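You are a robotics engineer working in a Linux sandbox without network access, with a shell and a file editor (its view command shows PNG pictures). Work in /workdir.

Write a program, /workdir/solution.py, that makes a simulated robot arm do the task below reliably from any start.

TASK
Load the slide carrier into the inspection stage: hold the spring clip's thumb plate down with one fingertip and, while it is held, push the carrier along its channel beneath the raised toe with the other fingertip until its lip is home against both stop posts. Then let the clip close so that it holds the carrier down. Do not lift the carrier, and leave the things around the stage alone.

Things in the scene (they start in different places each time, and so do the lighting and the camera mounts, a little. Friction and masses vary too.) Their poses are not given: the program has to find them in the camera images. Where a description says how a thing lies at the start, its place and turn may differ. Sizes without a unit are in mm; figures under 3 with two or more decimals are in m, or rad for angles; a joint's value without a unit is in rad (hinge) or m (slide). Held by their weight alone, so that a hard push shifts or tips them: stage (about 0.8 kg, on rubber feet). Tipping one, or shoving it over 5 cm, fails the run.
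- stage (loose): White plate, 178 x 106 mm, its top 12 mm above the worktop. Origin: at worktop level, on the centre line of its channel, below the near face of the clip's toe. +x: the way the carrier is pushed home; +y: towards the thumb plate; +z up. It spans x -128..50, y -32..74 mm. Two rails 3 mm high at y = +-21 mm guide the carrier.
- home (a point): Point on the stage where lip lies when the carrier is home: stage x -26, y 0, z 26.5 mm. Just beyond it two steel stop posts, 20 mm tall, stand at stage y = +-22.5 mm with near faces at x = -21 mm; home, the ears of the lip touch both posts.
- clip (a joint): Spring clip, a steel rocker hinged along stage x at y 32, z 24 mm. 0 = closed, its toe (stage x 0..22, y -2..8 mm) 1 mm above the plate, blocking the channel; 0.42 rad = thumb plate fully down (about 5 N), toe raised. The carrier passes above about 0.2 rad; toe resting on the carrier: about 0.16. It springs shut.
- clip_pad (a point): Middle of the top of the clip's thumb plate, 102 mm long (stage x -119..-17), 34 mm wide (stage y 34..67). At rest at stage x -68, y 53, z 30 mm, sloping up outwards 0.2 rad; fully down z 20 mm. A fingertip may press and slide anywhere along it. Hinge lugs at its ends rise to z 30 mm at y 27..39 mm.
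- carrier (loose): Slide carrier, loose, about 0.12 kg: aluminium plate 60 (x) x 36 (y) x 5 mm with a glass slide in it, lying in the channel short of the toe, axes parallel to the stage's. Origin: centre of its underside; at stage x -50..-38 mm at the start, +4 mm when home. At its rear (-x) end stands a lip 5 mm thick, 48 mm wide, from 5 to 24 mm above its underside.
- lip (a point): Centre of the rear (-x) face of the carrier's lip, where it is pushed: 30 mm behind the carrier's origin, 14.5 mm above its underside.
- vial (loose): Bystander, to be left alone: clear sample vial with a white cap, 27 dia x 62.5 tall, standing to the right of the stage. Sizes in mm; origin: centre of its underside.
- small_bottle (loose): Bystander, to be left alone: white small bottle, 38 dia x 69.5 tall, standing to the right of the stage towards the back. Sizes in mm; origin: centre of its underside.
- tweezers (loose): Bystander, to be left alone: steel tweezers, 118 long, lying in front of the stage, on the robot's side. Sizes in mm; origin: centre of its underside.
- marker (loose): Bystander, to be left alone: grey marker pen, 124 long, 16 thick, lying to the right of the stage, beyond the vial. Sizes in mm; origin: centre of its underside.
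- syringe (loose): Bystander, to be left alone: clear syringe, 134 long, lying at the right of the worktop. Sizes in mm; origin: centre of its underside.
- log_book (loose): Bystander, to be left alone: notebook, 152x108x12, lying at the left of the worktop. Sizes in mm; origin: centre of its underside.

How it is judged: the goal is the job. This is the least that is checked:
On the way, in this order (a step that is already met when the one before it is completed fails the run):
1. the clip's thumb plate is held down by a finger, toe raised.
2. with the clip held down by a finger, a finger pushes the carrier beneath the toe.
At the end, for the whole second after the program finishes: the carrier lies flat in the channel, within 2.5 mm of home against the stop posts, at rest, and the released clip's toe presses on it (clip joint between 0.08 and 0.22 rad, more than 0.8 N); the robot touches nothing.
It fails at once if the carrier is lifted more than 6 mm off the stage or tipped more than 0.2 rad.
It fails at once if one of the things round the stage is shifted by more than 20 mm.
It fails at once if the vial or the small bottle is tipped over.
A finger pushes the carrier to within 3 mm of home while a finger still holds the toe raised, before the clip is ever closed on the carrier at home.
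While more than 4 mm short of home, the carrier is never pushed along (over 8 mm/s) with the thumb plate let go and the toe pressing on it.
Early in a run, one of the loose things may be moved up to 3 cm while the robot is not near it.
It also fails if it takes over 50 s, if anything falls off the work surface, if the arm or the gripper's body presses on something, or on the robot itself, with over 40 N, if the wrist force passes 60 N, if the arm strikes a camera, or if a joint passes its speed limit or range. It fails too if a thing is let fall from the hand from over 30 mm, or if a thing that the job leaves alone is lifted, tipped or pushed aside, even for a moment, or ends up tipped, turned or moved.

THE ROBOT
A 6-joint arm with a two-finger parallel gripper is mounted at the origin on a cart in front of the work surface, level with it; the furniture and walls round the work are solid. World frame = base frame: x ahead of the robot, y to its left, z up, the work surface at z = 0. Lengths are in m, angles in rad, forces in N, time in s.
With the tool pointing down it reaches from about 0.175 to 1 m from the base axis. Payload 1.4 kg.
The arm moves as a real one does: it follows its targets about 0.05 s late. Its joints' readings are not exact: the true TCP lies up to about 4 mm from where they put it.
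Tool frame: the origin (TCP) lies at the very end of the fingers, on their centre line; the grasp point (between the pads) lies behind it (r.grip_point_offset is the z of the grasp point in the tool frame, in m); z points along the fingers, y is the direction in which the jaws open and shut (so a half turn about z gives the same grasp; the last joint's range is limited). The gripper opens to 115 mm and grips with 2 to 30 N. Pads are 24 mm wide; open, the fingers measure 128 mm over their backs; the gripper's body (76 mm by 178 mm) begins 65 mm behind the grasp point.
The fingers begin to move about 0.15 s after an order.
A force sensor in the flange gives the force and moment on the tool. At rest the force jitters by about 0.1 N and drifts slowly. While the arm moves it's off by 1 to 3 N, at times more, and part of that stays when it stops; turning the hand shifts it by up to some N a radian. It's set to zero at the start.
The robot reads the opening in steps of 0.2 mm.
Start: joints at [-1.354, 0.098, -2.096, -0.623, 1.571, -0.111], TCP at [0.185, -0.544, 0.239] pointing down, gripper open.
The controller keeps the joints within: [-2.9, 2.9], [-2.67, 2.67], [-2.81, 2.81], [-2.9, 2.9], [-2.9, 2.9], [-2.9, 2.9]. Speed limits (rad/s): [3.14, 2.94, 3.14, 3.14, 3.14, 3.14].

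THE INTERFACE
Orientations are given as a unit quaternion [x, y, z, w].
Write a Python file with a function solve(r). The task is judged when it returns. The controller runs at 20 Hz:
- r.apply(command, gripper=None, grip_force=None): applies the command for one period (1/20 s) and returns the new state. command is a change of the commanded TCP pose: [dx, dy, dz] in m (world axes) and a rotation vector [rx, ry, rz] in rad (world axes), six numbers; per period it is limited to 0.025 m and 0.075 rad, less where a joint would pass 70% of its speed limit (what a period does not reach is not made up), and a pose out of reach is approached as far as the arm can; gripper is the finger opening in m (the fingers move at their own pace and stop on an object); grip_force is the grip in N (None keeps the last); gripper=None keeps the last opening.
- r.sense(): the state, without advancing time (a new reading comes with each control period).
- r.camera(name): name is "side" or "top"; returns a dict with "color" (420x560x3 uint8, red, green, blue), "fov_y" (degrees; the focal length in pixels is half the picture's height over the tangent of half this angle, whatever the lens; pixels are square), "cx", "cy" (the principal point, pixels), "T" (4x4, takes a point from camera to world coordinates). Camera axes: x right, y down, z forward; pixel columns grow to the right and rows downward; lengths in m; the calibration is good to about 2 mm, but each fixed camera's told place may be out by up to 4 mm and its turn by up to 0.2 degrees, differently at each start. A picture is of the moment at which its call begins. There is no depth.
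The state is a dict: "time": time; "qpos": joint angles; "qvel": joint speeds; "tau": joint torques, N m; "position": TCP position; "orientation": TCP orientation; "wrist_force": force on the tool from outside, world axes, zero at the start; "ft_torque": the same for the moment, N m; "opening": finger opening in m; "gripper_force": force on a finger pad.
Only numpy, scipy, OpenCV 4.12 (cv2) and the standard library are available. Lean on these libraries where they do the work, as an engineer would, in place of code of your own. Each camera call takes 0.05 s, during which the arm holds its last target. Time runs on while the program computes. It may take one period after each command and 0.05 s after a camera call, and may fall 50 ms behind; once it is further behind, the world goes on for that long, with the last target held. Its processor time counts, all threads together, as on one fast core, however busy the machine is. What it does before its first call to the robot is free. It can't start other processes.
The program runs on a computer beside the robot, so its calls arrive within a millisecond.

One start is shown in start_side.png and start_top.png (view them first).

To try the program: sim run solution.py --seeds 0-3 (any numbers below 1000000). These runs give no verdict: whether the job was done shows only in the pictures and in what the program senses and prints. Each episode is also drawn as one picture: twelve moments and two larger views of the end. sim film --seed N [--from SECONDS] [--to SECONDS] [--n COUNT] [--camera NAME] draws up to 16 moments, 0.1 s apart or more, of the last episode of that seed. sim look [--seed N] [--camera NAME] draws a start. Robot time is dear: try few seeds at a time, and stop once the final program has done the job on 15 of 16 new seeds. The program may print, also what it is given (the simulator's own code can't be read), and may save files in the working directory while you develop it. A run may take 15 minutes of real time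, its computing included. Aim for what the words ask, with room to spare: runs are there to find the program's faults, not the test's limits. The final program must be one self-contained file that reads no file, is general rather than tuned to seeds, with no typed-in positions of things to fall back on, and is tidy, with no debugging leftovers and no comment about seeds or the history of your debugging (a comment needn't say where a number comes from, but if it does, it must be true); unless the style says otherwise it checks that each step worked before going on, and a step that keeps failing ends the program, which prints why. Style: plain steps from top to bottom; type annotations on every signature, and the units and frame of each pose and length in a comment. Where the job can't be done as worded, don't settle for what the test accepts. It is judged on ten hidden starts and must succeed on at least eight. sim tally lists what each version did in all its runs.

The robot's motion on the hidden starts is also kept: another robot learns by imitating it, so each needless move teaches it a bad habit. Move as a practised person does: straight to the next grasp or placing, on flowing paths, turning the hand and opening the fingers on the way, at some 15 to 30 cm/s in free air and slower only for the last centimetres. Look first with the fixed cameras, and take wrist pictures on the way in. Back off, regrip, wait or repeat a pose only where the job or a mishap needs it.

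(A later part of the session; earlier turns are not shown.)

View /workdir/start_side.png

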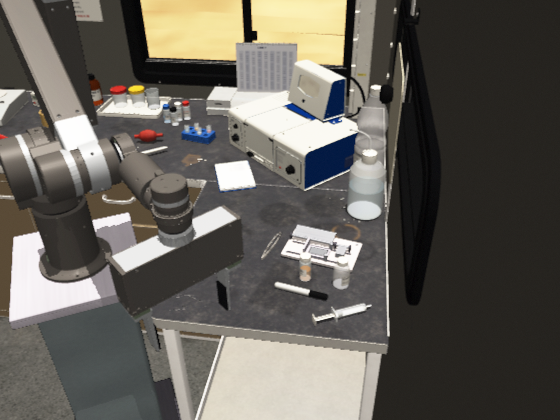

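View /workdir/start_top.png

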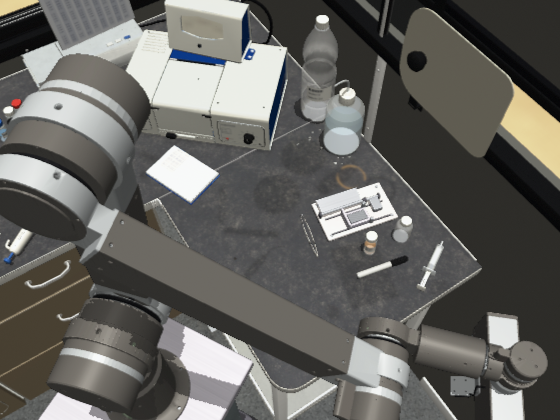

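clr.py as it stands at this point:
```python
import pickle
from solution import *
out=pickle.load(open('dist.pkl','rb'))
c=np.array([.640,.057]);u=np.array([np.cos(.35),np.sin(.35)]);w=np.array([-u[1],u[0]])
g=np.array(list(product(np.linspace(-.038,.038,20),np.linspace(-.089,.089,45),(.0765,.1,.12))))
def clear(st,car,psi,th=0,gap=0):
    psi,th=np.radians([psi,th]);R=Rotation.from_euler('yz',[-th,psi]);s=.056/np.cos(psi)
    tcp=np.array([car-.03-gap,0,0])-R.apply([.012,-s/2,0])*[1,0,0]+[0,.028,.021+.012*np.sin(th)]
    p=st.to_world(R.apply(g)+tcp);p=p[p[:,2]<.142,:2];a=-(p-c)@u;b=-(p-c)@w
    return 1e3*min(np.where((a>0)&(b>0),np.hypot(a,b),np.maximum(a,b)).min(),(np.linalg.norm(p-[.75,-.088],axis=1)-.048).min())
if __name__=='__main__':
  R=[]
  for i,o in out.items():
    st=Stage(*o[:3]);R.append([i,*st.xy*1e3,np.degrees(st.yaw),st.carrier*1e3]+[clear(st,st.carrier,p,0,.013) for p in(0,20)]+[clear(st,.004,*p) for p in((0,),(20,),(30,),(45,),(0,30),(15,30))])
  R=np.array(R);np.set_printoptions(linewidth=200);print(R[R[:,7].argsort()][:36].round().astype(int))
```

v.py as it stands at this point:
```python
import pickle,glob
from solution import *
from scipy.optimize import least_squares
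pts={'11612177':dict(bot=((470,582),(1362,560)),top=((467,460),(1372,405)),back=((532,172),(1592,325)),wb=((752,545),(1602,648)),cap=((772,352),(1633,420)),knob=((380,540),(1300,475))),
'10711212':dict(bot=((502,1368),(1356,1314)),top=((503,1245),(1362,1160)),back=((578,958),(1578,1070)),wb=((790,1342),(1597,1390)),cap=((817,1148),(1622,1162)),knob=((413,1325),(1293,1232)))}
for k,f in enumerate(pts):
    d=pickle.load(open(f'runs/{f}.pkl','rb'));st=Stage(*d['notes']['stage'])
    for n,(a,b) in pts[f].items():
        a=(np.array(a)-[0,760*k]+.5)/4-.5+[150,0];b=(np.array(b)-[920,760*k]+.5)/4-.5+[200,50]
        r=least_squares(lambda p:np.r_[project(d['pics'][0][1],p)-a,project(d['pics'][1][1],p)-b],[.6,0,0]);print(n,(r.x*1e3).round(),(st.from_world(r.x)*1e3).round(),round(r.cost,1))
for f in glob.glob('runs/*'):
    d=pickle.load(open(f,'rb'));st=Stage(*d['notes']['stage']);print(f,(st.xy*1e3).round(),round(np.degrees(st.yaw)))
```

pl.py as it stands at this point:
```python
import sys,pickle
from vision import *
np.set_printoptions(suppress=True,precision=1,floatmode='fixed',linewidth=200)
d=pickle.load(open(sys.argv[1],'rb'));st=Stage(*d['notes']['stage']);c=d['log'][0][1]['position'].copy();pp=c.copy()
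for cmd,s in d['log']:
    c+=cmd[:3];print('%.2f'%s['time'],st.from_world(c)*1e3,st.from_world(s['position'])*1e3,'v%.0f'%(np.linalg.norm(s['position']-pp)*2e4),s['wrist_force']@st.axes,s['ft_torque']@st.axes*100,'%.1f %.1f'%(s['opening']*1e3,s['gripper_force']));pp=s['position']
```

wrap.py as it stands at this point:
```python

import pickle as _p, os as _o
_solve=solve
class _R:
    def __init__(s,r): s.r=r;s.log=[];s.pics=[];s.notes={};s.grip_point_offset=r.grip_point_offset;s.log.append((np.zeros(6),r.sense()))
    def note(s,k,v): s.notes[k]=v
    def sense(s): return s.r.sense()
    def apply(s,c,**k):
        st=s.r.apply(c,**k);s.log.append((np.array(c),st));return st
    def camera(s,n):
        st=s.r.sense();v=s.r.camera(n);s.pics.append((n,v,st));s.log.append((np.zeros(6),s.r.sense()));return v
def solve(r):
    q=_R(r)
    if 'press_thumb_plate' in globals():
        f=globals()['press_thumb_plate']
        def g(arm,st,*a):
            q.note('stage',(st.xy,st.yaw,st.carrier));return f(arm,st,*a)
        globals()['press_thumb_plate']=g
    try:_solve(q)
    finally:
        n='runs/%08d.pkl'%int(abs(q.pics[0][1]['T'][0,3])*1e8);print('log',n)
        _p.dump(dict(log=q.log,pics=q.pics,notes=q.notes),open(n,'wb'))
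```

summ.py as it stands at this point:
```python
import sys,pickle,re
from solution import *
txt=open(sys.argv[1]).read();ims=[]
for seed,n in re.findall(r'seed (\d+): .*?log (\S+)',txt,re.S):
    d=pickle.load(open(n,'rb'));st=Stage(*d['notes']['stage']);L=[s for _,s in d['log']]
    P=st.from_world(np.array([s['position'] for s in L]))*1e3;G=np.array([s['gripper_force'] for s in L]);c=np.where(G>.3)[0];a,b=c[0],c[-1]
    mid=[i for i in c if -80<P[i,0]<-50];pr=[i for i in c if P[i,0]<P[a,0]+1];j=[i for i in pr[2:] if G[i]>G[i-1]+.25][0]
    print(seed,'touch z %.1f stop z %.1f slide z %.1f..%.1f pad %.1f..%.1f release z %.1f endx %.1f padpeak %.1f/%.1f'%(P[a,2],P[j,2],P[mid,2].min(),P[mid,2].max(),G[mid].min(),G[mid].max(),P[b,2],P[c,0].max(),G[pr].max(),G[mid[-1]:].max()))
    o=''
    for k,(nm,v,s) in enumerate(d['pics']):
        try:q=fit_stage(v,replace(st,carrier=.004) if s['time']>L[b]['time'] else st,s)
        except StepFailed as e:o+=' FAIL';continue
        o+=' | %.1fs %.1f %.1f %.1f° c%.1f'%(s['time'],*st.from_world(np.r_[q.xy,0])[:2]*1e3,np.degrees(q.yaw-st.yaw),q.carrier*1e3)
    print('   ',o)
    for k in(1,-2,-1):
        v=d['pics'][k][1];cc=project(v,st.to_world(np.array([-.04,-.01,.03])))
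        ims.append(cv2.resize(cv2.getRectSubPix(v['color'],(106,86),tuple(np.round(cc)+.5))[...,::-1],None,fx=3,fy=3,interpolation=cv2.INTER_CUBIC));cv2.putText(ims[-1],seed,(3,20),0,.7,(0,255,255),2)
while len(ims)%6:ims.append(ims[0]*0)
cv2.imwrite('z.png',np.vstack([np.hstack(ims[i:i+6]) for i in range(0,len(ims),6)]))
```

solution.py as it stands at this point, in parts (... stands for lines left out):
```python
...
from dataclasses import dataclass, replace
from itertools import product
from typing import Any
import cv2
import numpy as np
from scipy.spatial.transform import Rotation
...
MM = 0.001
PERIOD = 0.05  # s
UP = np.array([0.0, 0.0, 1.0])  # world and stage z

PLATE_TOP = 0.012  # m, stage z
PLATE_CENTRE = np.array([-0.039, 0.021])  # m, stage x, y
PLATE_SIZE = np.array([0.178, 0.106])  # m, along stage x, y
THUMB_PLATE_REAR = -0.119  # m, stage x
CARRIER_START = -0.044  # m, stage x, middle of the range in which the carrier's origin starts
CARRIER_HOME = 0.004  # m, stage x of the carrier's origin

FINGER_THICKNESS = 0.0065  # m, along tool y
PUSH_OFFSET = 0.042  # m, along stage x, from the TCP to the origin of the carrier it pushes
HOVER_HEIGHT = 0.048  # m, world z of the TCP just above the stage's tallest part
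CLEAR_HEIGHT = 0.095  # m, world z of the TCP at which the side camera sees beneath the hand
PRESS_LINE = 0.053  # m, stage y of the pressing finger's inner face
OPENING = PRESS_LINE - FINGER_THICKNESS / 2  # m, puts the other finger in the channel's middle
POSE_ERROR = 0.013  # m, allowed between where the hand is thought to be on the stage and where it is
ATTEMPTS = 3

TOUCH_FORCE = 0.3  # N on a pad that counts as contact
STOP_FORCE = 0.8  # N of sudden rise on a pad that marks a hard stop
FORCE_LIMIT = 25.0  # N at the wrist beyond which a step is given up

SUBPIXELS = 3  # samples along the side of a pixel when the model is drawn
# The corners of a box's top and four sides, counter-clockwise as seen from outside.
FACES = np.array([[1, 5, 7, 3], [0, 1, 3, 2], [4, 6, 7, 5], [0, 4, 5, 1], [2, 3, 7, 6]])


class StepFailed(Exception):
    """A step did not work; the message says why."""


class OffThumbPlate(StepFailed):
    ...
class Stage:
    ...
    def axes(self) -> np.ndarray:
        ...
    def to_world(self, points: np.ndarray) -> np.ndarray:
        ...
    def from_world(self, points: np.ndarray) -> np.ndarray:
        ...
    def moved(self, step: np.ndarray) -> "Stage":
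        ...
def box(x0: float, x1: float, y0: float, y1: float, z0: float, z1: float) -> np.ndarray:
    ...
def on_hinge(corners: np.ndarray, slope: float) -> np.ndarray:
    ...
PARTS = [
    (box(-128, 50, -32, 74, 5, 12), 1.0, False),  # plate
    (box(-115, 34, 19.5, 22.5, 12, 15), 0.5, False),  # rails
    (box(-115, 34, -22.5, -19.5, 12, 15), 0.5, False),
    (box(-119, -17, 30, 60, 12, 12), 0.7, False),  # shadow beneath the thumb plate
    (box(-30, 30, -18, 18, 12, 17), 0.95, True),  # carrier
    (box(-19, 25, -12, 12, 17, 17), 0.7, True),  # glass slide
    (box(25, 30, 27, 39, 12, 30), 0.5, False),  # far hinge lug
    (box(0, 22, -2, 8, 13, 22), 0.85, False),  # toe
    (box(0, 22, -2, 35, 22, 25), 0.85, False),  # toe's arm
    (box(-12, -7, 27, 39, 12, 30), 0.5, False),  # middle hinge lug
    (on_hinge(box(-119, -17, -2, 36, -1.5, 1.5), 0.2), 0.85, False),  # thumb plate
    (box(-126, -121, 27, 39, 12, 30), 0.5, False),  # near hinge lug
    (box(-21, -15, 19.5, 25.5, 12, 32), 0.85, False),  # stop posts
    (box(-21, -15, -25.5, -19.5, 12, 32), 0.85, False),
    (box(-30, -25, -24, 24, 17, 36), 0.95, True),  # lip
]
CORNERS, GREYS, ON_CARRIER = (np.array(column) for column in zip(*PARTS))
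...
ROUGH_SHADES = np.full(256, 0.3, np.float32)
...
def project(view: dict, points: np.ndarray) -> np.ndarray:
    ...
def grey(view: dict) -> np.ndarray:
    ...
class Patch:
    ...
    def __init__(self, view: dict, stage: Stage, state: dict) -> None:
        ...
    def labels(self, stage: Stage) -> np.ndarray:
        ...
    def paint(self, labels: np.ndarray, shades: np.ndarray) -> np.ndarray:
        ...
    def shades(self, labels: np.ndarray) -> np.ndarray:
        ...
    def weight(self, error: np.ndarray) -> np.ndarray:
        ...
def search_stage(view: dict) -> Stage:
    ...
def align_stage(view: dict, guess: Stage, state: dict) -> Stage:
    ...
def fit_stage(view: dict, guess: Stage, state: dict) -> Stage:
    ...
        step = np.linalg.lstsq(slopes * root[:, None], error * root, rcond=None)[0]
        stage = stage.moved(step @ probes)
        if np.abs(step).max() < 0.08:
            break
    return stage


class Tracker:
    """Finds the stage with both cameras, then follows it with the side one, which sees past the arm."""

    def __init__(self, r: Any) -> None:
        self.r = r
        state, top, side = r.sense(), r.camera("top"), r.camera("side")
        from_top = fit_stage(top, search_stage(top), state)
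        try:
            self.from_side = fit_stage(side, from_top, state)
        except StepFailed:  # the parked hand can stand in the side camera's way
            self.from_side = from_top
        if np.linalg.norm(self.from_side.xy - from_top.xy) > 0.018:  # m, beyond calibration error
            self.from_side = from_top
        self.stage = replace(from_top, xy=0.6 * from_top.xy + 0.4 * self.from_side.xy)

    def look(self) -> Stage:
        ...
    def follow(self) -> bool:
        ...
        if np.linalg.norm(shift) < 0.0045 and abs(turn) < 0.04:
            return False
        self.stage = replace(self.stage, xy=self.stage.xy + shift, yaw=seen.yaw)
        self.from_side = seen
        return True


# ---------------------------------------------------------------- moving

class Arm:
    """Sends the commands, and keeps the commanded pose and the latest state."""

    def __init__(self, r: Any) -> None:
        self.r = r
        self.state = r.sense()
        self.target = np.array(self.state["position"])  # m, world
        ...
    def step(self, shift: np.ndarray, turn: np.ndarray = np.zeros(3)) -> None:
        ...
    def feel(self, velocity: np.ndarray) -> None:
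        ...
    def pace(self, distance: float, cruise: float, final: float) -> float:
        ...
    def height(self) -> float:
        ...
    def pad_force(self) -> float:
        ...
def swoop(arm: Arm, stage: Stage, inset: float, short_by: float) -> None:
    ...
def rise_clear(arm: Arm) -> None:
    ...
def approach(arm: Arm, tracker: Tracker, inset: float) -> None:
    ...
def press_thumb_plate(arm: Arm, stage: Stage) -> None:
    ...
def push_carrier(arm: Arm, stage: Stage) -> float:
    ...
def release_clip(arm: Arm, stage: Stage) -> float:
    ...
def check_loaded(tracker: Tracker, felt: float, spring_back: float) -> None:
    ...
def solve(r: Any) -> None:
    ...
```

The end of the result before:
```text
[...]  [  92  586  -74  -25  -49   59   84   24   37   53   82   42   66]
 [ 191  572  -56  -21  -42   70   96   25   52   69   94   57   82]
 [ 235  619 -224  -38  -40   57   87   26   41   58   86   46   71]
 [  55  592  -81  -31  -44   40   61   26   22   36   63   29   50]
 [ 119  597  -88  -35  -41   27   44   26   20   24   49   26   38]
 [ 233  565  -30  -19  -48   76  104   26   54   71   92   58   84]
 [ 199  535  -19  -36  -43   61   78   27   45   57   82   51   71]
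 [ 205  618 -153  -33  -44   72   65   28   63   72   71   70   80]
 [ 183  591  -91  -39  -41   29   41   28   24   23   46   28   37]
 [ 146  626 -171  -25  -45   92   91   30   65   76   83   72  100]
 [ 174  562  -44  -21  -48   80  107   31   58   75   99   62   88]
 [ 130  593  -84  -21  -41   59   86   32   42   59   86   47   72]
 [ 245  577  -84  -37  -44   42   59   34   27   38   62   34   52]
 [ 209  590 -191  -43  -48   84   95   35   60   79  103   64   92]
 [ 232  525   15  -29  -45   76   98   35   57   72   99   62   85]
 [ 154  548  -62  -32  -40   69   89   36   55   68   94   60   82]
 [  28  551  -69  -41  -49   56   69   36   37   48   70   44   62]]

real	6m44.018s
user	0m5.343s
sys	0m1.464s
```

```bash
cd /workdir; python3 - <<'E'
s=open('solution.py').read()
def rep(a,b):
    global s
    assert s.count(a)==1,a
    s=s.replace(a,b)
a=s.index('THUMB_PLATE_REAR =');b=s.index('SUBPIXELS = 3')
s=s[:a]+'''CARRIER_START = -0.044  # m, stage x, middle of the range in which the carrier's origin starts
CARRIER_HOME = 0.004  # m, stage x of the carrier's origin
LIP_OFFSET = 0.03  # m, along stage x, from the lip's rear face to the carrier's origin

FINGER_WIDTH = 0.024  # m, along tool x
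FINGER_THICKNESS = 0.0065  # m, along tool y
PRESS_LINE = 0.053  # m, stage y at which the thumb plate is pressed
PUSH_LINE = -0.003  # m, stage y of the pushing finger's outer edge
HOVER_HEIGHT = 0.048  # m, world z of the TCP just above the stage's tallest part
CLEAR_HEIGHT = 0.095  # m, world z of the TCP at which the side camera sees beneath the hand
POSE_ERROR = 0.012  # m, by which the hand's place on the stage may be misjudged

TOUCH_FORCE = 0.3  # N on a pad that counts as contact
STOP_FORCE = 0.8  # N of sudden rise on a pad that marks a hard stop
JAM_FORCE = 2.0  # N of lasting rise on a pad that marks a jam short of home
FORCE_LIMIT = 16.0  # N at the wrist, above its reading in free air, at which a step is given up
ATTEMPTS = 3

'''+s[b:]
rep('''class Tracker:
    """Finds the stage with both cameras, then follows it with the side one, which sees past the arm."""
''','''class Tracker:
    """Finds the stage with both cameras, then follows it from the side, past the arm."""
''')
rep('''        from_top = fit_stage(top, search''','''        self.top = top
        from_top = fit_stage(top, search''')
rep('''0.4 * self.from_side.xy)
''','''0.4 * self.from_side.xy)
        self.first_seen = from_top
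''')
s=s[:s.index('\n\n# ---------------------------------------------------------------- moving')]+'''
    def crowded(self) -> bool:
        """Whether something stands beyond the thumb plate, where the hand's body would pass."""
        x, y = np.meshgrid(np.arange(-0.2, 0.1, 0.002), np.arange(-0.1, 0.14, 0.002))  # m, stage
        points = self.stage.to_world(np.dstack([x, y, np.full_like(x, PLATE_TOP)]))  # m, world
        pixels = project(self.top, points).astype(np.float32)
        plan = cv2.remap(grey(self.top), pixels, None, cv2.INTER_LINEAR)
        solid = cv2.morphologyEx(plan, cv2.MORPH_OPEN, np.ones((4, 4), np.uint8))
        worktop = np.percentile(plan, 35)
        off_stage = self.first_seen.from_world(points)[..., 1] > 0.09  # m, stage y
        swept = (x > -0.16) & (x < 0.02) & off_stage
        return bool((solid[swept] > 1.5 * worktop).any())


# ---------------------------------------------------------------- moving

@dataclass
class HandPose:
    """A pose of the hand with the opening of its fingers."""

    position: np.ndarray  # m, world, of the TCP
    attitude: Rotation  # tool to world
    opening: float  # m


class Arm:
    """Sends the commands, and keeps the commanded pose and the latest state."""

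    def __init__(self, r: Any) -> None:
        self.r = r
        self.state = r.sense()
        self.target = np.array(self.state["position"])  # m, world
        self.attitude = Rotation.from_quat(self.state["orientation"])  # tool to world
        self.opening = self.state["opening"]  # m
        self.speed = 0.0  # m/s
        self.free_force = np.zeros(3)  # N, world, what the wrist reads in free air

    def step(self, shift: np.ndarray, turn: np.ndarray = np.zeros(3)) -> None:
        """Shift (m) and turn (rotation vector, rad) the TCP in world axes, for one period."""
        self.target = self.target + shift
        self.attitude = Rotation.from_rotvec(turn) * self.attitude
        self.speed = float(np.linalg.norm(shift)) / PERIOD
        self.state = self.r.apply(np.append(shift, turn), gripper=self.opening, grip_force=30.0)

    def guarded_step(self, shift: np.ndarray, turn: np.ndarray = np.zeros(3)) -> None:
        """The same as step (m and rad, world), unless the wrist feels too much force."""
        if np.linalg.norm(self.state["wrist_force"] - self.free_force) > FORCE_LIMIT:
            raise StepFailed("the hand ran into something")
        self.step(shift, turn)

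    def turn_to(self, attitude: Rotation) -> np.ndarray:
        """The rotation vector (rad, world) from the commanded attitude to this one."""
        return (attitude * self.attitude.inv()).as_rotvec()

    def pace(self, distance: float, cruise: float, final: float) -> float:
        """The next speed (m/s): up to cruise, and down to final within distance (m)."""
        return min(self.speed + 0.035, cruise, np.sqrt(final ** 2 + 0.8 * max(distance, 0.0)))

    @property
    def height(self) -> float:
        """The TCP's measured world z, m."""
        return float(self.state["position"][2])

    @property
    def pad_force(self) -> float:
        """The measured force on a finger pad, N."""
        return float(self.state["gripper_force"])


@dataclass
class Stroke:
    """How the upright hand lies on the stage as it pushes.

    Usually both fingers slide side by side. If it is crowded, the pressing finger stays at the
    thumb plate's rear while the hand swivels and opens, which swings the hand's body clear.
    """

    stage: Stage
    crowded: bool
    inset: float  # m, along stage -y, of the pressing finger from PRESS_LINE

    @property
    def start(self) -> float:
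        """Where the stroke begins, short of the lip, as stage x (m) of the carrier's origin."""
        return self.stage.carrier - POSE_ERROR

    def pose(self, carrier: float, height: float) -> HandPose:
        """The hand at this height (m, world z) that touches a carrier at this stage x (m)."""
        push = np.array([carrier - LIP_OFFSET, PUSH_LINE])  # m, stage, one finger's front corner
        press = np.array([push[0] - FINGER_WIDTH, PRESS_LINE - self.inset])  # the other's rear one
        if self.crowded:
            rear = np.interp(carrier, [-0.05, CARRIER_HOME], [-0.124, -0.111])  # m, stage x
            press = np.array([min(press[0], rear), press[1] - 0.002])
        along, across = np.abs(push - press)  # m, stage x, y
        span = np.sqrt(along ** 2 + across ** 2 - FINGER_WIDTH ** 2)  # m, along tool y
        swivel = np.arctan2(along, across) - np.arctan2(FINGER_WIDTH, span)  # rad, about stage z
        jaw_axis = np.array([-np.sin(swivel), np.cos(swivel)])  # stage
        middle = (push + press + jaw_axis * FINGER_THICKNESS) / 2  # m, stage
        return HandPose(self.stage.to_world(np.append(middle, height)),
                        Rotation.from_euler("xz", [np.pi, self.stage.yaw + swivel]),
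                        span - FINGER_THICKNESS)


def swoop(arm: Arm, stroke: Stroke, short_by: float) -> None:
    """Arc down to within short_by (m) of the place above the stroke's start, shaping the hand."""
    goal = stroke.pose(stroke.start, HOVER_HEIGHT)
    arm.opening = goal.opening
    while (distance := np.linalg.norm(goal.position - arm.target)) > short_by:
        stride = min(arm.pace(distance - 0.004, 0.28, 0.06) * PERIOD, distance)  # m
        heading = (goal.position - arm.target) * [1.0, 1.0, 0.42]  # stays high over the bottles
        turn = arm.turn_to(goal.attitude) * min(1.0, 1.5 * stride / distance)
        arm.step(heading * stride / np.linalg.norm(heading), np.clip(turn, -0.05, 0.05))


def rise_clear(arm: Arm) -> None:
    """Lift the hand straight up off the stage."""
    while (distance := CLEAR_HEIGHT - arm.target[2]) > 0:
        arm.step(UP * arm.pace(distance - 0.004, 0.2, 0.03) * PERIOD)


# ---------------------------------------------------------------- the steps of the job

def approach(arm: Arm, tracker: Tracker, inset: float) -> Stroke:
    """Bring the fingers over the stage, looking on the way in whether it has been moved.

    inset (m, along stage -y) is passed on to the stroke, which is returned.
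    """
    stroke = Stroke(tracker.stage, tracker.crowded(), inset)
    for look in range(7):
        swoop(arm, stroke, short_by=0.09 if look == 0 else 0.02)
        if tracker.follow():
            stroke = Stroke(tracker.stage, tracker.crowded(), inset)
        elif look > 0:
            swoop(arm, stroke, short_by=0.002)
            return stroke
    raise StepFailed("the stage does not stay in one place")


def press_thumb_plate(arm: Arm) -> float:
    """Press the thumb plate to its end stop and ease off, so that only its spring bears.

    Returns the TCP's world z (m) at which to hold it.
    """
    arm.free_force = np.array(arm.state["wrist_force"])
    while arm.pad_force < TOUCH_FORCE:
        if arm.height < 0.021:  # m, world z, well below the thumb plate at rest
            raise OffThumbPlate("the finger missed the thumb plate")
        arm.guarded_step(-UP * np.interp(arm.height, [0.037, 0.05], [0.03, 0.06]) * PERIOD)
    touch_height = arm.height  # m, world z
    spring_force = arm.pad_force
    while arm.pad_force < spring_force + STOP_FORCE:
        travel = touch_height - arm.height  # m, down
        if travel > 0.003 and arm.pad_force < TOUCH_FORCE:
            raise OffThumbPlate("the finger slipped off the thumb plate")
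        if travel > 0.018:
            raise StepFailed("the thumb plate's end stop was not felt")
        spring_force = max(spring_force, arm.pad_force)
        arm.guarded_step(-UP * np.interp(travel, [0.0, 0.007], [0.03, 0.01]) * PERIOD)
    if touch_height - arm.height < 0.003:
        raise StepFailed("what the finger touched did not give way")
    hold_height = arm.height + 0.0012  # m, world z
    for shift in (0.0014, 0.0007, 0.0):  # m, up
        arm.step(UP * shift)
    return hold_height


def push_carrier(arm: Arm, stroke: Stroke, hold_height: float) -> float:
    """Push until the carrier stops, with the TCP at hold_height (m, world z).

    Returns the stage x (m) to which the carrier's origin was pushed.
    """
    carrier = stroke.start  # m, stage x
    speed, cruise = 0.0, 0.035 if stroke.crowded else 0.055  # m/s
    forces = [arm.pad_force]
    while carrier < CARRIER_HOME + POSE_ERROR:
        speed = min(speed + 0.008, np.interp(CARRIER_HOME - carrier, [0.006, 0.02], [0.012, cruise]))
        carrier += speed * PERIOD
        pose = stroke.pose(carrier, arm.target[2] + 0.25 * (hold_height - arm.height))
        arm.opening = pose.opening
        arm.guarded_step(pose.position - arm.target, arm.turn_to(pose.attitude))
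        stroke.stage.carrier = float(np.clip(carrier, stroke.stage.carrier, CARRIER_HOME))
        forces.append(arm.pad_force)
        if max(forces[-2:]) < TOUCH_FORCE:
            raise OffThumbPlate("the finger slipped off the thumb plate")
        rises = np.array(forces[-2:]) - np.median(forces)  # N; meeting the lip is one brief knock
        at_posts = carrier > CARRIER_HOME - POSE_ERROR and rises[-1] > STOP_FORCE
        if at_posts or rises.min() > JAM_FORCE:
            break
        if rises.min() > STOP_FORCE / 2:  # the thumb plate is rubbing on its end stop
            hold_height += 0.0001
    return carrier


def release_clip(arm: Arm, stage: Stage) -> float:
    """Unload the lip, then let the clip close gently. Returns how far the thumb plate rose, m."""
    held_height = arm.height  # m, world z
    arm.opening = arm.state["opening"]
    for shift in (0.0018, 0.0012, 0.0008):  # m, along stage -x
        arm.step(-stage.axes[:, 0] * shift)
    while arm.pad_force > TOUCH_FORCE and arm.target[2] < HOVER_HEIGHT:
        arm.step(UP * 0.035 * PERIOD)
    return arm.height - held_height


def check_loaded(tracker: Tracker, pushed_to: float, spring_back: float) -> None:
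    """Check where the push ended (m, stage x), the thumb plate's rise (m) and the picture."""
    if pushed_to < CARRIER_HOME - POSE_ERROR:
        raise StepFailed(f"the carrier stuck {(CARRIER_HOME - pushed_to) / MM:.0f} mm short of home")
    if spring_back < 0.002:
        raise StepFailed("the clip did not spring shut")
    tracker.stage.carrier = CARRIER_HOME
    seen = tracker.look().carrier  # m, stage x
    if seen < CARRIER_HOME - 0.004:
        tracker.stage.carrier = seen
        raise StepFailed(f"the carrier is seen {(CARRIER_HOME - seen) / MM:.0f} mm short of home")


def solve(r: Any) -> None:
    """Find the stage, then press, push, release and check, trying again after a mishap."""
    arm = Arm(r)
    try:
        tracker = Tracker(r)
    except StepFailed as failure:
        print(f"Giving up: {failure}.")
        return
    inset = 0.0  # m, along stage -y, away from the thumb plate's free edge
    for _ in range(ATTEMPTS):
        try:
            stroke = approach(arm, tracker, inset)
            hold_height = press_thumb_plate(arm)
            pushed_to = push_carrier(arm, stroke, hold_height)
            spring_back = release_clip(arm, tracker.stage)
            rise_clear(arm)
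            check_loaded(tracker, pushed_to, spring_back)
            print("The carrier is home and the clip is closed on it.")
            return
        except StepFailed as failure:
            print(f"Attempt failed: {failure}.")
            if isinstance(failure, OffThumbPlate):
                inset += 0.01
            if arm.pad_force > TOUCH_FORCE:
                release_clip(arm, tracker.stage)
            rise_clear(arm)
    print(f"Giving up after {ATTEMPTS} attempts.")
'''
open('solution.py','w').write(s)
w=open('wrap.py').read()
a=w.index("    if 'press_thumb");b=w.index("    try:_solve")
w=w[:a]+'''    f=globals()['approach']
    def g(*a):
        k=f(*a);st=k.stage;q.notes.setdefault('stage',(st.xy,st.yaw,st.carrier));print('crowded',k.crowded);return k
    globals()['approach']=g
'''+w[b:]
open('wrap.py','w').write(w)
E
cat > t3.py <<'E'
from clr import *
R=[]
for i,o in out.items():
    st=Stage(*o[:3]);t=Tracker.__new__(Tracker);t.stage=t.first_seen=st;t.top=o[3];cr=t.crowded();row=[i,cr]
    for m in(False,cr):
        k=Stroke(st,m,0);z=[]
        for x in np.linspace(k.start,.004,8):
            h=k.pose(x,.021);p=(h.attitude.apply(g*[1,1,-1])+h.position)[:,:2];a=-(p-c)@u;b=-(p-c)@w
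            z.append(1e3*min(np.where((a>0)&(b>0),np.hypot(a,b),np.maximum(a,b)).min(),(np.linalg.norm(p-[.75,-.088],axis=1)-.048).min()))
        row.append(min(z))
    R.append(row)
R=np.array(R);R=R[R[:,2].argsort()].round().astype(int);print(R[:30].tolist());print('others crowded',R[30:][R[30:,1]>0].tolist())
E
python3 t3.py
```

```text
[[204, 1, -8, 20], [54, 0, -7, -7], [231, 1, -5, 39], [52, 1, -3, 10], [13, 1, -2, 50], [140, 1, 5, 44], [227, 1, 6, 71], [125, 1, 7, 54], [250, 1, 7, 41], [200, 1, 8, 24], [59, 0, 8, 8], [0, 1, 11, 46], [33, 1, 12, 37], [105, 0, 12, 12], [57, 1, 14, 58], [104, 1, 15, 58], [96, 0, 22, 22], [86, 0, 22, 22], [58, 1, 24, 77], [92, 0, 24, 24], [191, 1, 25, 90], [235, 1, 25, 84], [55, 0, 26, 26], [119, 0, 26, 26], [233, 1, 26, 90], [199, 1, 27, 73], [205, 0, 28, 28], [183, 0, 28, 28], [146, 0, 30, 30], [174, 0, 31, 31]]
others crowded [[232, 1, 35, 90], [225, 1, 37, 91], [11, 1, 40, 77], [150, 1, 44, 105], [95, 1, 48, 110], [213, 1, 56, 119], [247, 1, 57, 109], [77, 1, 61, 120], [229, 1, 61, 120], [39, 1, 71, 129], [102, 1, 79, 137], [18, 1, 79, 123], [182, 1, 82, 142], [172, 1, 88, 146]]
```

```bash
cd /workdir; cat > v.py <<'E'
from clr import *
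ims=[]
for i in(54,59,105,96,18,102,235,172):
    o=out[i];st=Stage(*o[:3]);x,y=np.meshgrid(np.arange(-.2,.1,.001),np.arange(.2,-.1,-.001));p=cv2.remap(o[3]['color'][...,::-1],project(o[3],st.to_world(np.dstack([x,y,x*0+.012]))).astype(np.float32),None,1)
    gg=cv2.cvtColor(p,cv2.COLOR_BGR2GRAY);print(i,np.percentile(gg[60:],35),gg[20:115:5,200])
    cv2.rectangle(p,(40,60),(220,110),(0,0,255));ims.append(cv2.resize(p,None,fx=1.4,fy=1.4))
cv2.imwrite('z.png',np.vstack([np.hstack(ims[:4]),np.hstack(ims[4:])]))
E
python3 v.py
```

View /workdir/z.png

```text
54 90.0 [ 77  66  60  66 103 128 127 128 127 129 108 100 128 127 168 117  88  91
  91]
59 87.0 [125 125 128 128 128 129 107  98 128 128 132  95  76  79  80  80  79  81
  81]
105 84.0 [22 38 13  8 47 99 94 96 99 99 89 72 72 79 83 80 81 82 81]
96 75.0 [116 116 113  87 102 116 125 162  73  72  74  75  75  76  75  72  70  71
  68]
18 76.0 [ 78  82  79  79  86 108  77  74  72  75  74  72  75  74  72  73  71  72
  72]
102 86.0 [ 84  83  83  84  83  84 120  91  83  84  85  85  87  85  85  86  86  85
  84]
235 74.0 [181 180 179 177 177 176 174 169  89  70  74  77  74  73  86  99  87  72
  70]
172 77.0 [ 74 110  79  73  71  73  74  70  72  73  71  71  70  68  68  69  70  69
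  69]
```

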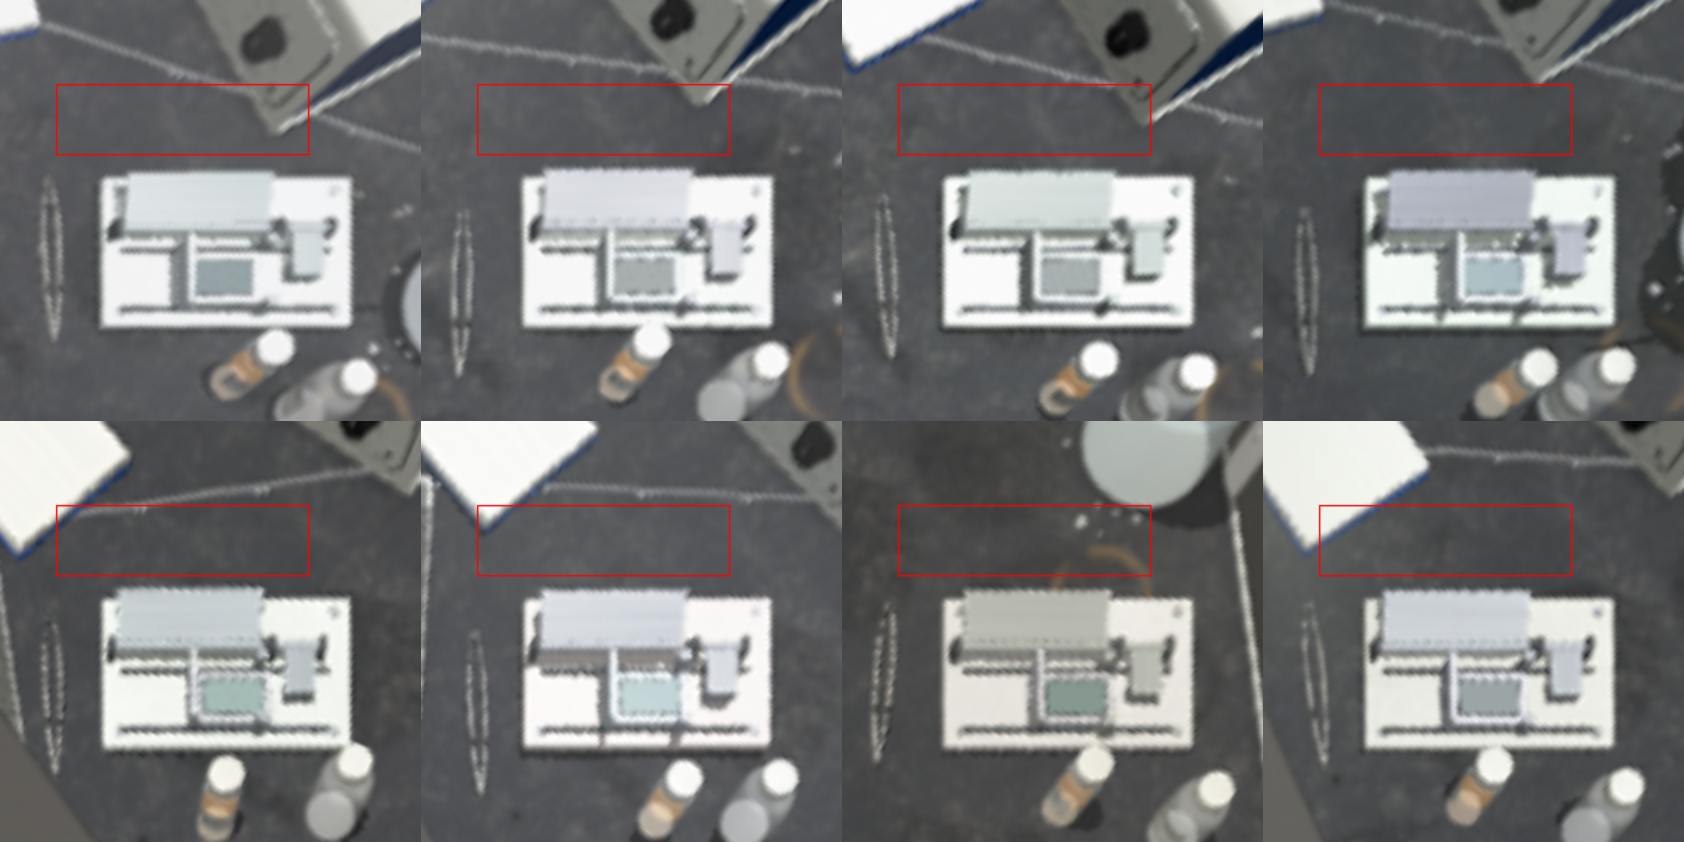

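```bash
cd /workdir; python3 - <<'E'
s=open('solution.py').read()
def rep(a,b,n=1):
    global s
    assert s.count(a)==n,a
    s=s.replace(a,b)
rep('        self.top = top\n','')
rep('        self.first_seen = from_top\n','        self.first_views = [(top, from_top), (side, self.from_side)]\n')
a=s.index('        x, y = np.meshgrid(np.arange(-0.2, 0.1');b=s.index('\n\n# ---------------------------------------------------------------- moving')
s=s[:a]+'''        x, y = np.meshgrid(np.arange(-0.1, 0.02, 0.002), np.arange(0.07, 0.14, 0.002))  # m, stage
        points = self.stage.to_world(np.dstack([x, y, np.full_like(x, PLATE_TOP)]))  # m, world
        for view, stage in self.first_views:
            pixels = project(view, points).astype(np.float32)
            plan = cv2.remap(view["color"], pixels, None, cv2.INTER_LINEAR).astype(np.float32)
            off_stage = stage.from_world(points)[..., 1] > 0.105  # m, past the thumb plate's image
            if not off_stage.any():
                continue
            relative = plan / (np.median(plan[off_stage], axis=0) + 1)  # to the bare worktop
            odd = off_stage & ((relative.mean(axis=2) > 1.4) | (np.ptp(relative, axis=2) > 0.6))
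            if cv2.erode(odd.astype(np.uint8), np.ones((4, 4), np.uint8), borderValue=0).any():
                return True
        return False
'''+s[b:]
rep('''@dataclass
class Stage:''','''class Blocked(StepFailed):
    """The hand met resistance where there should be none."""


@dataclass
class Stage:''')
rep('StepFailed("the hand ran','Blocked("the hand ran')
rep('StepFailed(f"the carrier stuck','Blocked(f"the push stuck')
rep('inset: float) -> Stroke','inset: float, blocked: bool) -> Stroke')
rep('inset (m, along stage -y) is passed on to the stroke, which is returned.','Returns the stroke to make, with this inset (m, along stage -y). A hand that was blocked\n    before takes it to be crowded.')
rep('tracker.crowded(), inset','blocked or tracker.crowded(), inset',2)
rep('tracker, inset)','tracker, inset, blocked)')
rep('''    for _ in range(ATTEMPTS):''','''    blocked = False
    for _ in range(ATTEMPTS):''')
rep('''                inset += 0.01
''','''                inset += 0.01
            blocked = blocked or isinstance(failure, Blocked)
''')
open('solution.py','w').write(s)
s=open('summ.py').read()
s=s.replace("mid=[i for i in c if -80<P[i,0]<-50]","mid=[i for i in c if P[a,0]+2<P[i,0]<P[c,0].max()-4 and i<c[P[c,0].argmax()]] or [a]").replace('G[i-1]+.25','G[i-1]+.5')
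open('summ.py','w').write(s)
E
cat solution.py wrap.py > dev.py; sim run dev.py --seeds 3,20,52,54,105 | tee o.txt | grep -v drawn; python3 summ.py o.txt;python3 pl.py runs/11612177.pkl | awk '($1>4.2 && $1<8.6)'
```

View /workdir/z.png

```text
seed 3: ran (8.4 s, 0.2 s of it while the program computed)
  peaks (forces smoothed over 0.04 s; joint_speed as a share of its limit): {'wrist_N': 12.95, 'joint_speed': 0.2}
  printed:
    crowded False
    The carrier is home and the clip is closed on it.
    log runs/10486067.pkl
seed 20: ran (8.51 s, 0.11 s of it while the program computed)
  peaks (forces smoothed over 0.04 s; joint_speed as a share of its limit): {'wrist_N': 12.66, 'joint_speed': 0.19}
  printed:
    crowded False
    The carrier is home and the clip is closed on it.
    log runs/09931557.pkl
seed 52: ran (9.52 s, 0.12 s of it while the program computed)
  peaks (forces smoothed over 0.04 s; joint_speed as a share of its limit): {'wrist_N': 10.24, 'joint_speed': 0.2}
  printed:
    crowded True
    The carrier is home and the clip is closed on it.
    log runs/11612177.pkl
seed 54: ran (9.48 s, 0.18 s of it while the program computed)
  peaks (forces smoothed over 0.04 s; joint_speed as a share of its limit): {'wrist_N': 9.31, 'joint_speed': 0.2}
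  printed:
    crowded True
    The carrier is home and the clip is closed on it.
    log runs/11902936.pkl
seed 105: ran (8.76 s, 0.11 s of it while the program computed)
  peaks (forces smoothed over 0.04 s; joint_speed as a share of its limit): {'wrist_N': 11.11, 'joint_speed': 0.2}
  printed:
    crowded False
    The carrier is home and the clip is closed on it.
    log runs/11968280.pkl
5 run
3 touch z 30.5 stop z 20.7 slide z 21.7..22.1 pad 2.4..2.7 release z 26.1 endx -38.9 padpeak 6.9/4.8
     | 0.0s -0.8 0.7 0.0° c-48.8 | 0.1s 0.8 -1.1 -0.1° c-49.2 | 2.1s 2.1 -0.7 -0.1° c-50.4 | 2.5s 1.4 -1.0 -0.3° c-49.2 | 7.0s 1.6 -1.2 -0.3° c2.7
20 touch z 31.2 stop z 20.7 slide z 21.8..22.1 pad 2.4..2.7 release z 26.0 endx -37.6 padpeak 6.7/4.0
     | 0.0s -0.8 0.5 -0.1° c-44.5 | 0.1s 1.1 -1.1 -0.1° c-45.0 | 2.2s 1.1 -1.0 -0.2° c-45.1 | 2.6s 1.1 -1.1 -0.1° c-45.1 | 7.2s 1.3 -2.2 -0.1° c3.8
52 touch z 32.4 stop z 19.8 slide z 20.3..21.9 pad 2.0..2.5 release z 26.8 endx -70.4 padpeak 4.6/5.5
     | 0.0s -0.8 -3.4 0.1° c-43.4 | 0.1s 1.3 5.6 0.1° c-43.7 | 2.7s 1.1 5.7 0.1° c-43.3 | 3.1s 1.0 5.8 0.1° c-42.9 | 8.2s 1.3 5.7 0.2° c4.9
54 touch z 30.8 stop z 20.3 slide z 20.8..22.4 pad 2.2..2.7 release z 27.4 endx -70.7 padpeak 5.3/5.2
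     | 0.0s 3.0 0.4 0.0° c-49.0 | 0.1s -3.5 -0.7 -0.0° c-49.8 | 2.6s -3.4 -0.5 0.0° c-50.0 | 3.0s -2.8 0.1 0.2° c-50.4 | 8.1s -2.6 0.5 0.3° c3.9
105 touch z 32.1 stop z 20.0 slide z 20.9..21.7 pad 1.9..2.2 release z 26.8 endx -39.4 padpeak 4.9/4.5
     | 0.0s -0.0 5.4 -0.0° c-45.1 | 0.1s -0.5 -8.3 0.2° c-45.1 | 2.6s -0.1 -7.6 0.3° c-45.2 | 3.0s 0.1 -7.2 0.3° c-45.4 | 7.4s 0.4 -7.7 0.5° c3.7
4.22 [-105.4   27.1   21.8] [-104.5   27.2   24.0] v8 [-0.1  1.0  3.6] [46.4 26.5  0.3] 55.6 1.7
4.28 [-105.4   27.1   21.3] [-104.5   27.1   23.5] v9 [0.0 1.5 3.4] [48.2 26.3  0.6] 55.6 1.7
4.33 [-105.4   27.1   20.8] [-104.5   27.1   23.1] v10 [-0.5  0.9  3.8] [48.0 26.2 -0.1] 55.6 1.8
4.38 [-105.4   27.1   20.3] [-104.5   27.1   22.5] v11 [-0.3  1.6  3.7] [48.2 24.2  0.2] 55.6 1.9
4.42 [-105.4   27.1   19.8] [-104.5   27.0   22.0] v11 [0.4 1.0 3.7] [47.1 20.8 -1.6] 55.6 1.9
4.47 [-105.4   27.1   19.3] [-104.5   27.0   21.4] v11 [0.3 0.9 3.5] [44.4 18.8 -2.1] 55.6 2.0
4.53 [-105.4   27.1   18.8] [-104.5   26.9   20.8] v11 [0.7 1.3 3.6] [40.6 15.2 -3.1] 55.6 2.1
4.58 [-105.4   27.1   18.3] [-104.5   26.8   20.3] v11 [1.0 0.9 4.4] [37.3 13.0 -1.7] 55.6 2.1
4.62 [-105.4   27.1   17.8] [-104.4   26.9   19.8] v9 [-0.8  0.7  7.6] [32.7 34.0  1.5] 55.6 3.5
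4.67 [-105.4   27.1   19.2] [-104.4   26.9   19.6] v5 [-2.0 -0.5  9.6] [27.4 57.5  6.7] 55.6 4.6
4.72 [-105.4   27.1   19.9] [-104.4   26.9   19.9] v6 [-0.7  0.5  6.4] [30.6 33.7  2.8] 55.6 2.9
4.78 [-105.4   27.1   19.9] [-104.5   26.9   20.5] v11 [0.1 1.3 4.6] [40.6 17.4 -0.7] 55.6 2.0
4.83 [-105.2   27.1   20.1] [-104.4   26.9   20.9] v9 [-0.6  1.8  3.7] [41.3 27.3  0.3] 55.6 2.0
4.88 [-104.9   27.1   20.1] [-104.3   27.0   21.1] v4 [1.7 1.9 3.1] [56.9 -3.6 -5.3] 55.6 2.0
4.92 [-104.3   27.1   20.1] [-103.9   27.0   21.2] v8 [2.3 3.1 3.0] [ 80.7 -12.2  -9.1] 55.6 2.0
4.97 [-103.6   27.1   20.0] [-103.3   27.2   21.5] v13 [0.7 4.1 3.7] [88.6 -1.0 -7.2] 55.8 2.0
5.03 [-102.7   27.1   19.9] [-102.6   27.3   21.8] v16 [0.3 4.0 2.6] [88.6 13.1 -6.2] 56.1 2.0
5.08 [-101.7   27.0   19.7] [-101.8   27.4   21.9] v16 [-1.1  3.4  2.8] [75.0 33.1 -1.6] 56.8 2.0
5.12 [-100.7   27.0   19.5] [-101.0   27.3   21.7] v16 [-1.7  2.4  2.6] [68.2 48.5  0.1] 57.7 2.0
5.17 [-99.6  27.0  19.4] [-100.3   27.1   21.3] v18 [-2.0  2.7  3.2] [62.2 59.9  2.2] 58.6 2.1
5.22 [-98.6  27.0  19.3] [-99.5  26.9  20.8] v17 [-2.6  2.6  2.8] [59.5 70.0  3.2] 59.6 2.2
5.28 [-97.6  27.0  19.4] [-98.8  26.8  20.5] v17 [-3.5  2.6  2.8] [58.4 85.0  4.8] 60.5 2.3
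5.33 [-96.5  26.9  19.5] [-98.0  26.7  20.3] v16 [-3.8  2.0  3.7] [54.4 94.7  5.3] 61.4 2.5
5.38 [-95.5  26.9  19.7] [-97.2  26.6  20.3] v16 [-4.3  1.7  3.5] [ 51.1 101.5   6.0] 62.5 2.5
5.42 [-94.5  26.9  19.9] [-96.3  26.5  20.4] v17 [-5.1  1.8  3.4] [ 52.6 110.8   9.2] 63.4 2.5
5.47 [-93.4  26.9  20.1] [-95.4  26.4  20.5] v18 [-4.3  2.5  3.1] [ 49.7 108.3   7.3] 64.3 2.5
5.53 [-92.4  26.8  20.3] [-94.5  26.3  20.7] v20 [-4.7  1.7  3.7] [ 47.9 111.7   9.1] 65.3 2.5
5.58 [-91.3  26.8  20.4] [-93.4  26.3  20.9] v21 [-4.6  0.8  4.0] [ 43.6 111.0   9.9] 66.4 2.5
5.62 [-90.3  26.8  20.5] [-92.4  26.2  21.1] v21 [-5.0  1.7  3.8] [ 40.3 111.9   8.3] 67.3 2.5
5.67 [-89.3  26.8  20.6] [-91.3  26.2  21.2] v21 [-5.2  1.7  3.7] [ 39.5 113.1   9.1] 68.3 2.5
5.72 [-88.2  26.7  20.6] [-90.3  26.2  21.2] v21 [-4.5  1.5  2.9] [ 38.0 113.0   7.9] 69.4 2.5
5.78 [-87.2  26.7  20.6] [-89.2  26.1  21.3] v22 [-3.5  0.7  3.1] [33.6 93.5  6.4] 70.3 2.2
5.83 [-86.1  26.7  20.7] [-88.0  26.1  21.4] v24 [-3.9  0.7  2.2] [30.2 95.8  7.7] 71.3 2.2
5.88 [-85.1  26.7  20.6] [-86.8  26.1  21.4] v24 [-4.2  1.0  2.7] [32.2 96.7  6.7] 72.4 2.2
5.92 [-84.0  26.6  20.6] [-85.5  26.1  21.5] v26 [-3.1  1.3  3.9] [32.3 95.3  6.4] 73.5 2.2
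5.97 [-83.0  26.6  20.6] [-84.1  26.1  21.6] v27 [-3.4  0.8  3.6] [30.3 95.0  7.6] 74.5 2.2
6.03 [-81.9  26.6  20.5] [-82.8  26.1  21.6] v26 [-3.7  1.1  3.5] [30.3 94.6  6.5] 75.6 2.2
6.08 [-80.9  26.6  20.4] [-81.6  26.1  21.6] v25 [-3.5  1.2  3.5] [28.8 95.4  7.1] 76.6 2.2
6.12 [-80.0  26.5  20.4] [-80.4  26.1  21.5] v23 [-3.0  0.9  4.2] [27.0 95.5  7.5] 77.7 2.2
6.17 [-79.2  26.5  20.3] [-79.4  26.0  21.5] v20 [-2.8  0.3  4.0] [23.4 95.9  7.6] 78.8 2.3
6.22 [-78.5  26.5  20.3] [-78.5  26.0  21.4] v18 [-3.4 -0.1  4.0] [20.3 99.7 10.4] 79.8 2.3
6.28 [-77.8  26.5  20.2] [-77.7  25.9  21.4] v16 [-2.7 -0.3  4.8] [20.2 96.7  6.9] 80.9 2.3
6.33 [-77.1  26.5  20.2] [-77.0  25.9  21.4] v14 [-2.4  0.6  3.6] [18.1 96.2  7.5] 81.8 2.3
6.38 [-76.5  26.5  20.2] [-76.4  25.9  21.4] v13 [-2.7  0.4  4.7] [15.6 97.5  8.3] 82.7 2.3
6.42 [-76.0  26.5  20.2] [-75.8  25.8  21.4] v12 [-3.3  0.7  4.7] [14.3 98.9  8.2] 83.4 2.2
6.47 [-75.5  26.4  20.2] [-75.3  25.8  21.4] v11 [-3.5  0.7  4.6] [14.7 96.7  8.7] 84.1 2.2
6.53 [-75.0  26.4  20.2] [-74.8  25.8  21.4] v10 [-3.5  0.4  4.0] [10.8 97.5  9.6] 84.8 2.2
6.58 [-74.6  26.4  20.2] [-74.3  25.8  21.4] v9 [-3.1 -0.1  4.4] [ 8.1 93.6 10.0] 85.3 2.2
6.62 [-74.2  26.4  20.2] [-73.9  25.8  21.4] v8 [-3.7  0.5  4.5] [ 8.4 96.6  9.5] 85.8 2.2
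6.67 [-73.9  26.4  20.1] [-73.5  25.8  21.4] v8 [-3.1  0.1  4.2] [ 5.9 96.8 11.9] 86.4 2.2
6.72 [-73.5  26.4  20.1] [-73.1  25.8  21.4] v7 [-4.0  0.5  4.3] [ 5.8 93.8 12.0] 86.9 2.2
6.78 [-73.2  26.4  20.1] [-72.8  25.8  21.3] v7 [-4.2  0.1  4.1] [ 9.0 93.6 10.7] 87.3 2.2
6.83 [-72.8  26.4  20.1] [-72.4  25.9  21.3] v7 [-4.0  0.1  4.1] [ 9.6 94.4 10.3] 87.8 2.2
6.88 [-72.4  26.4  20.1] [-72.1  25.9  21.3] v7 [-4.2 -0.2  3.7] [ 9.6 98.8 12.2] 88.1 2.2
6.92 [-72.1  26.4  20.1] [-71.7  25.9  21.3] v7 [-3.7 -0.0  4.1] [10.4 94.5 10.0] 88.5 2.2
6.97 [-71.7  26.4  20.1] [-71.3  25.9  21.3] v7 [-3.6 -0.1  3.6] [10.7 97.7  9.9] 88.9 2.2
7.03 [-71.3  26.4  20.1] [-71.0  25.9  21.3] v7 [-3.3  0.4  3.6] [13.3 96.7  9.0] 89.4 2.3
7.08 [-71.0  26.4  20.1] [-70.6  25.9  21.3] v7 [-3.5  0.2  3.9] [16.2 96.8 10.2] 89.7 2.2
7.12 [-70.6  26.3  20.1] [-70.4  26.0  21.3] v4 [-5.4 -0.3  5.7] [  0.7 133.3  -0.5] 90.1 3.9
7.17 [-72.4  26.3  20.1] [-70.4  26.0  21.2] v1 [-6.4 -0.6  7.7] [ -3.9 138.5  -8.6] 90.4 5.5
7.22 [-73.6  26.3  20.1] [-70.6  25.9  21.3] v4 [-0.8 -0.1  5.1] [ 15.4  45.5 -10.8] 90.8 4.6
7.28 [-74.4  26.3  20.1] [-70.9  25.9  21.5] v7 [2.8 1.3 3.7] [ 32.9 -10.9  -8.7] 91.2 3.2
7.33 [-74.4  26.3  21.8] [-71.2  25.9  21.8] v8 [4.3 2.7 2.7] [ 61.1 -43.2 -21.2] 90.4 2.0
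7.38 [-74.4  26.3  23.6] [-71.3  26.0  23.0] v24 [4.2 3.4 2.6] [ 70.3 -39.9 -22.4] 90.3 1.8
7.42 [-74.4  26.3  25.3] [-71.5  25.9  24.8] v36 [3.9 1.7 2.6] [ 52.2 -33.5 -17.4] 90.1 1.6
7.47 [-74.4  26.3  27.1] [-71.9  25.7  26.8] v42 [3.0 0.9 1.7] [ 23.4 -32.5 -11.2] 90.1 1.0
7.53 [-74.4  26.3  28.8] [-72.7  25.3  28.5] v38 [ 1.0 -0.0 -1.3] [-1.4 -2.4 -2.0] 90.1 0.0
7.58 [-74.4  26.3  32.3] [-73.7  24.7  29.9] v37 [ 1.4  0.1 -1.5] [ 1.3 -3.4 -2.9] 90.1 0.0
7.62 [-74.4  26.3  37.6] [-74.6  24.3  32.3] v52 [ 0.9 -0.2 -1.8] [ 1.5 -3.0 -2.4] 90.1 0.0
7.67 [-74.4  26.3  44.6] [-75.2  24.0  36.6] v87 [ 0.6  0.1 -1.4] [ 2.0 -3.0 -2.5] 90.1 0.0
7.72 [-74.4  26.3  53.3] [-75.5  24.0  43.3] v134 [ 0.4  0.9 -1.0] [ 3.9 -3.0 -2.6] 90.1 0.0
7.78 [-74.4  26.3  62.1] [-75.4  24.1  52.2] v177 [-0.3  0.0 -0.8] [ 0.4 -3.5 -1.3] 90.1 0.0
7.83 [-74.4  26.3  69.9] [-74.9  24.6  62.3] v203 [ 0.9  1.2 -0.1] [ 2.7 -1.9 -2.8] 90.1 0.0
7.88 [-74.4  26.3  76.5] [-74.2  25.1  72.0] v194 [ 1.3  0.1 -0.8] [ 1.7 -3.7 -2.3] 90.1 0.0
7.92 [-74.4  26.3  82.1] [-74.0  25.3  80.0] v160 [ 1.3 -0.1 -1.0] [ 1.4 -4.1 -2.4] 90.1 0.0
7.97 [-74.4  26.3  86.6] [-73.9  25.4  86.1] v122 [ 1.6 -0.5 -0.9] [ 0.2 -4.3 -1.0] 90.1 0.0
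8.03 [-74.4  26.3  89.9] [-73.9  25.6  90.5] v88 [ 1.3  1.2 -0.2] [ 1.3 -3.7 -3.0] 90.1 0.0
8.07 [-74.4  26.3  92.0] [-73.8  25.7  93.3] v58 [ 1.3  0.5 -0.6] [ 0.1 -2.9 -1.3] 90.1 0.0
8.12 [-74.4  26.3  93.5] [-73.7  25.7  94.9] v30 [ 1.7  0.5 -0.4] [ 2.0 -4.0 -2.2] 90.1 0.0
8.18 [-74.4  26.3  95.0] [-73.9  25.6  95.4] v11 [ 1.9  0.7 -1.2] [ 1.7 -4.6 -2.8] 90.1 0.0
8.22 [-74.4  26.3  95.0] [-74.2  25.4  95.5] v7 [ 1.3  0.4 -0.9] [ 1.0 -3.6 -2.3] 90.1 0.0
```

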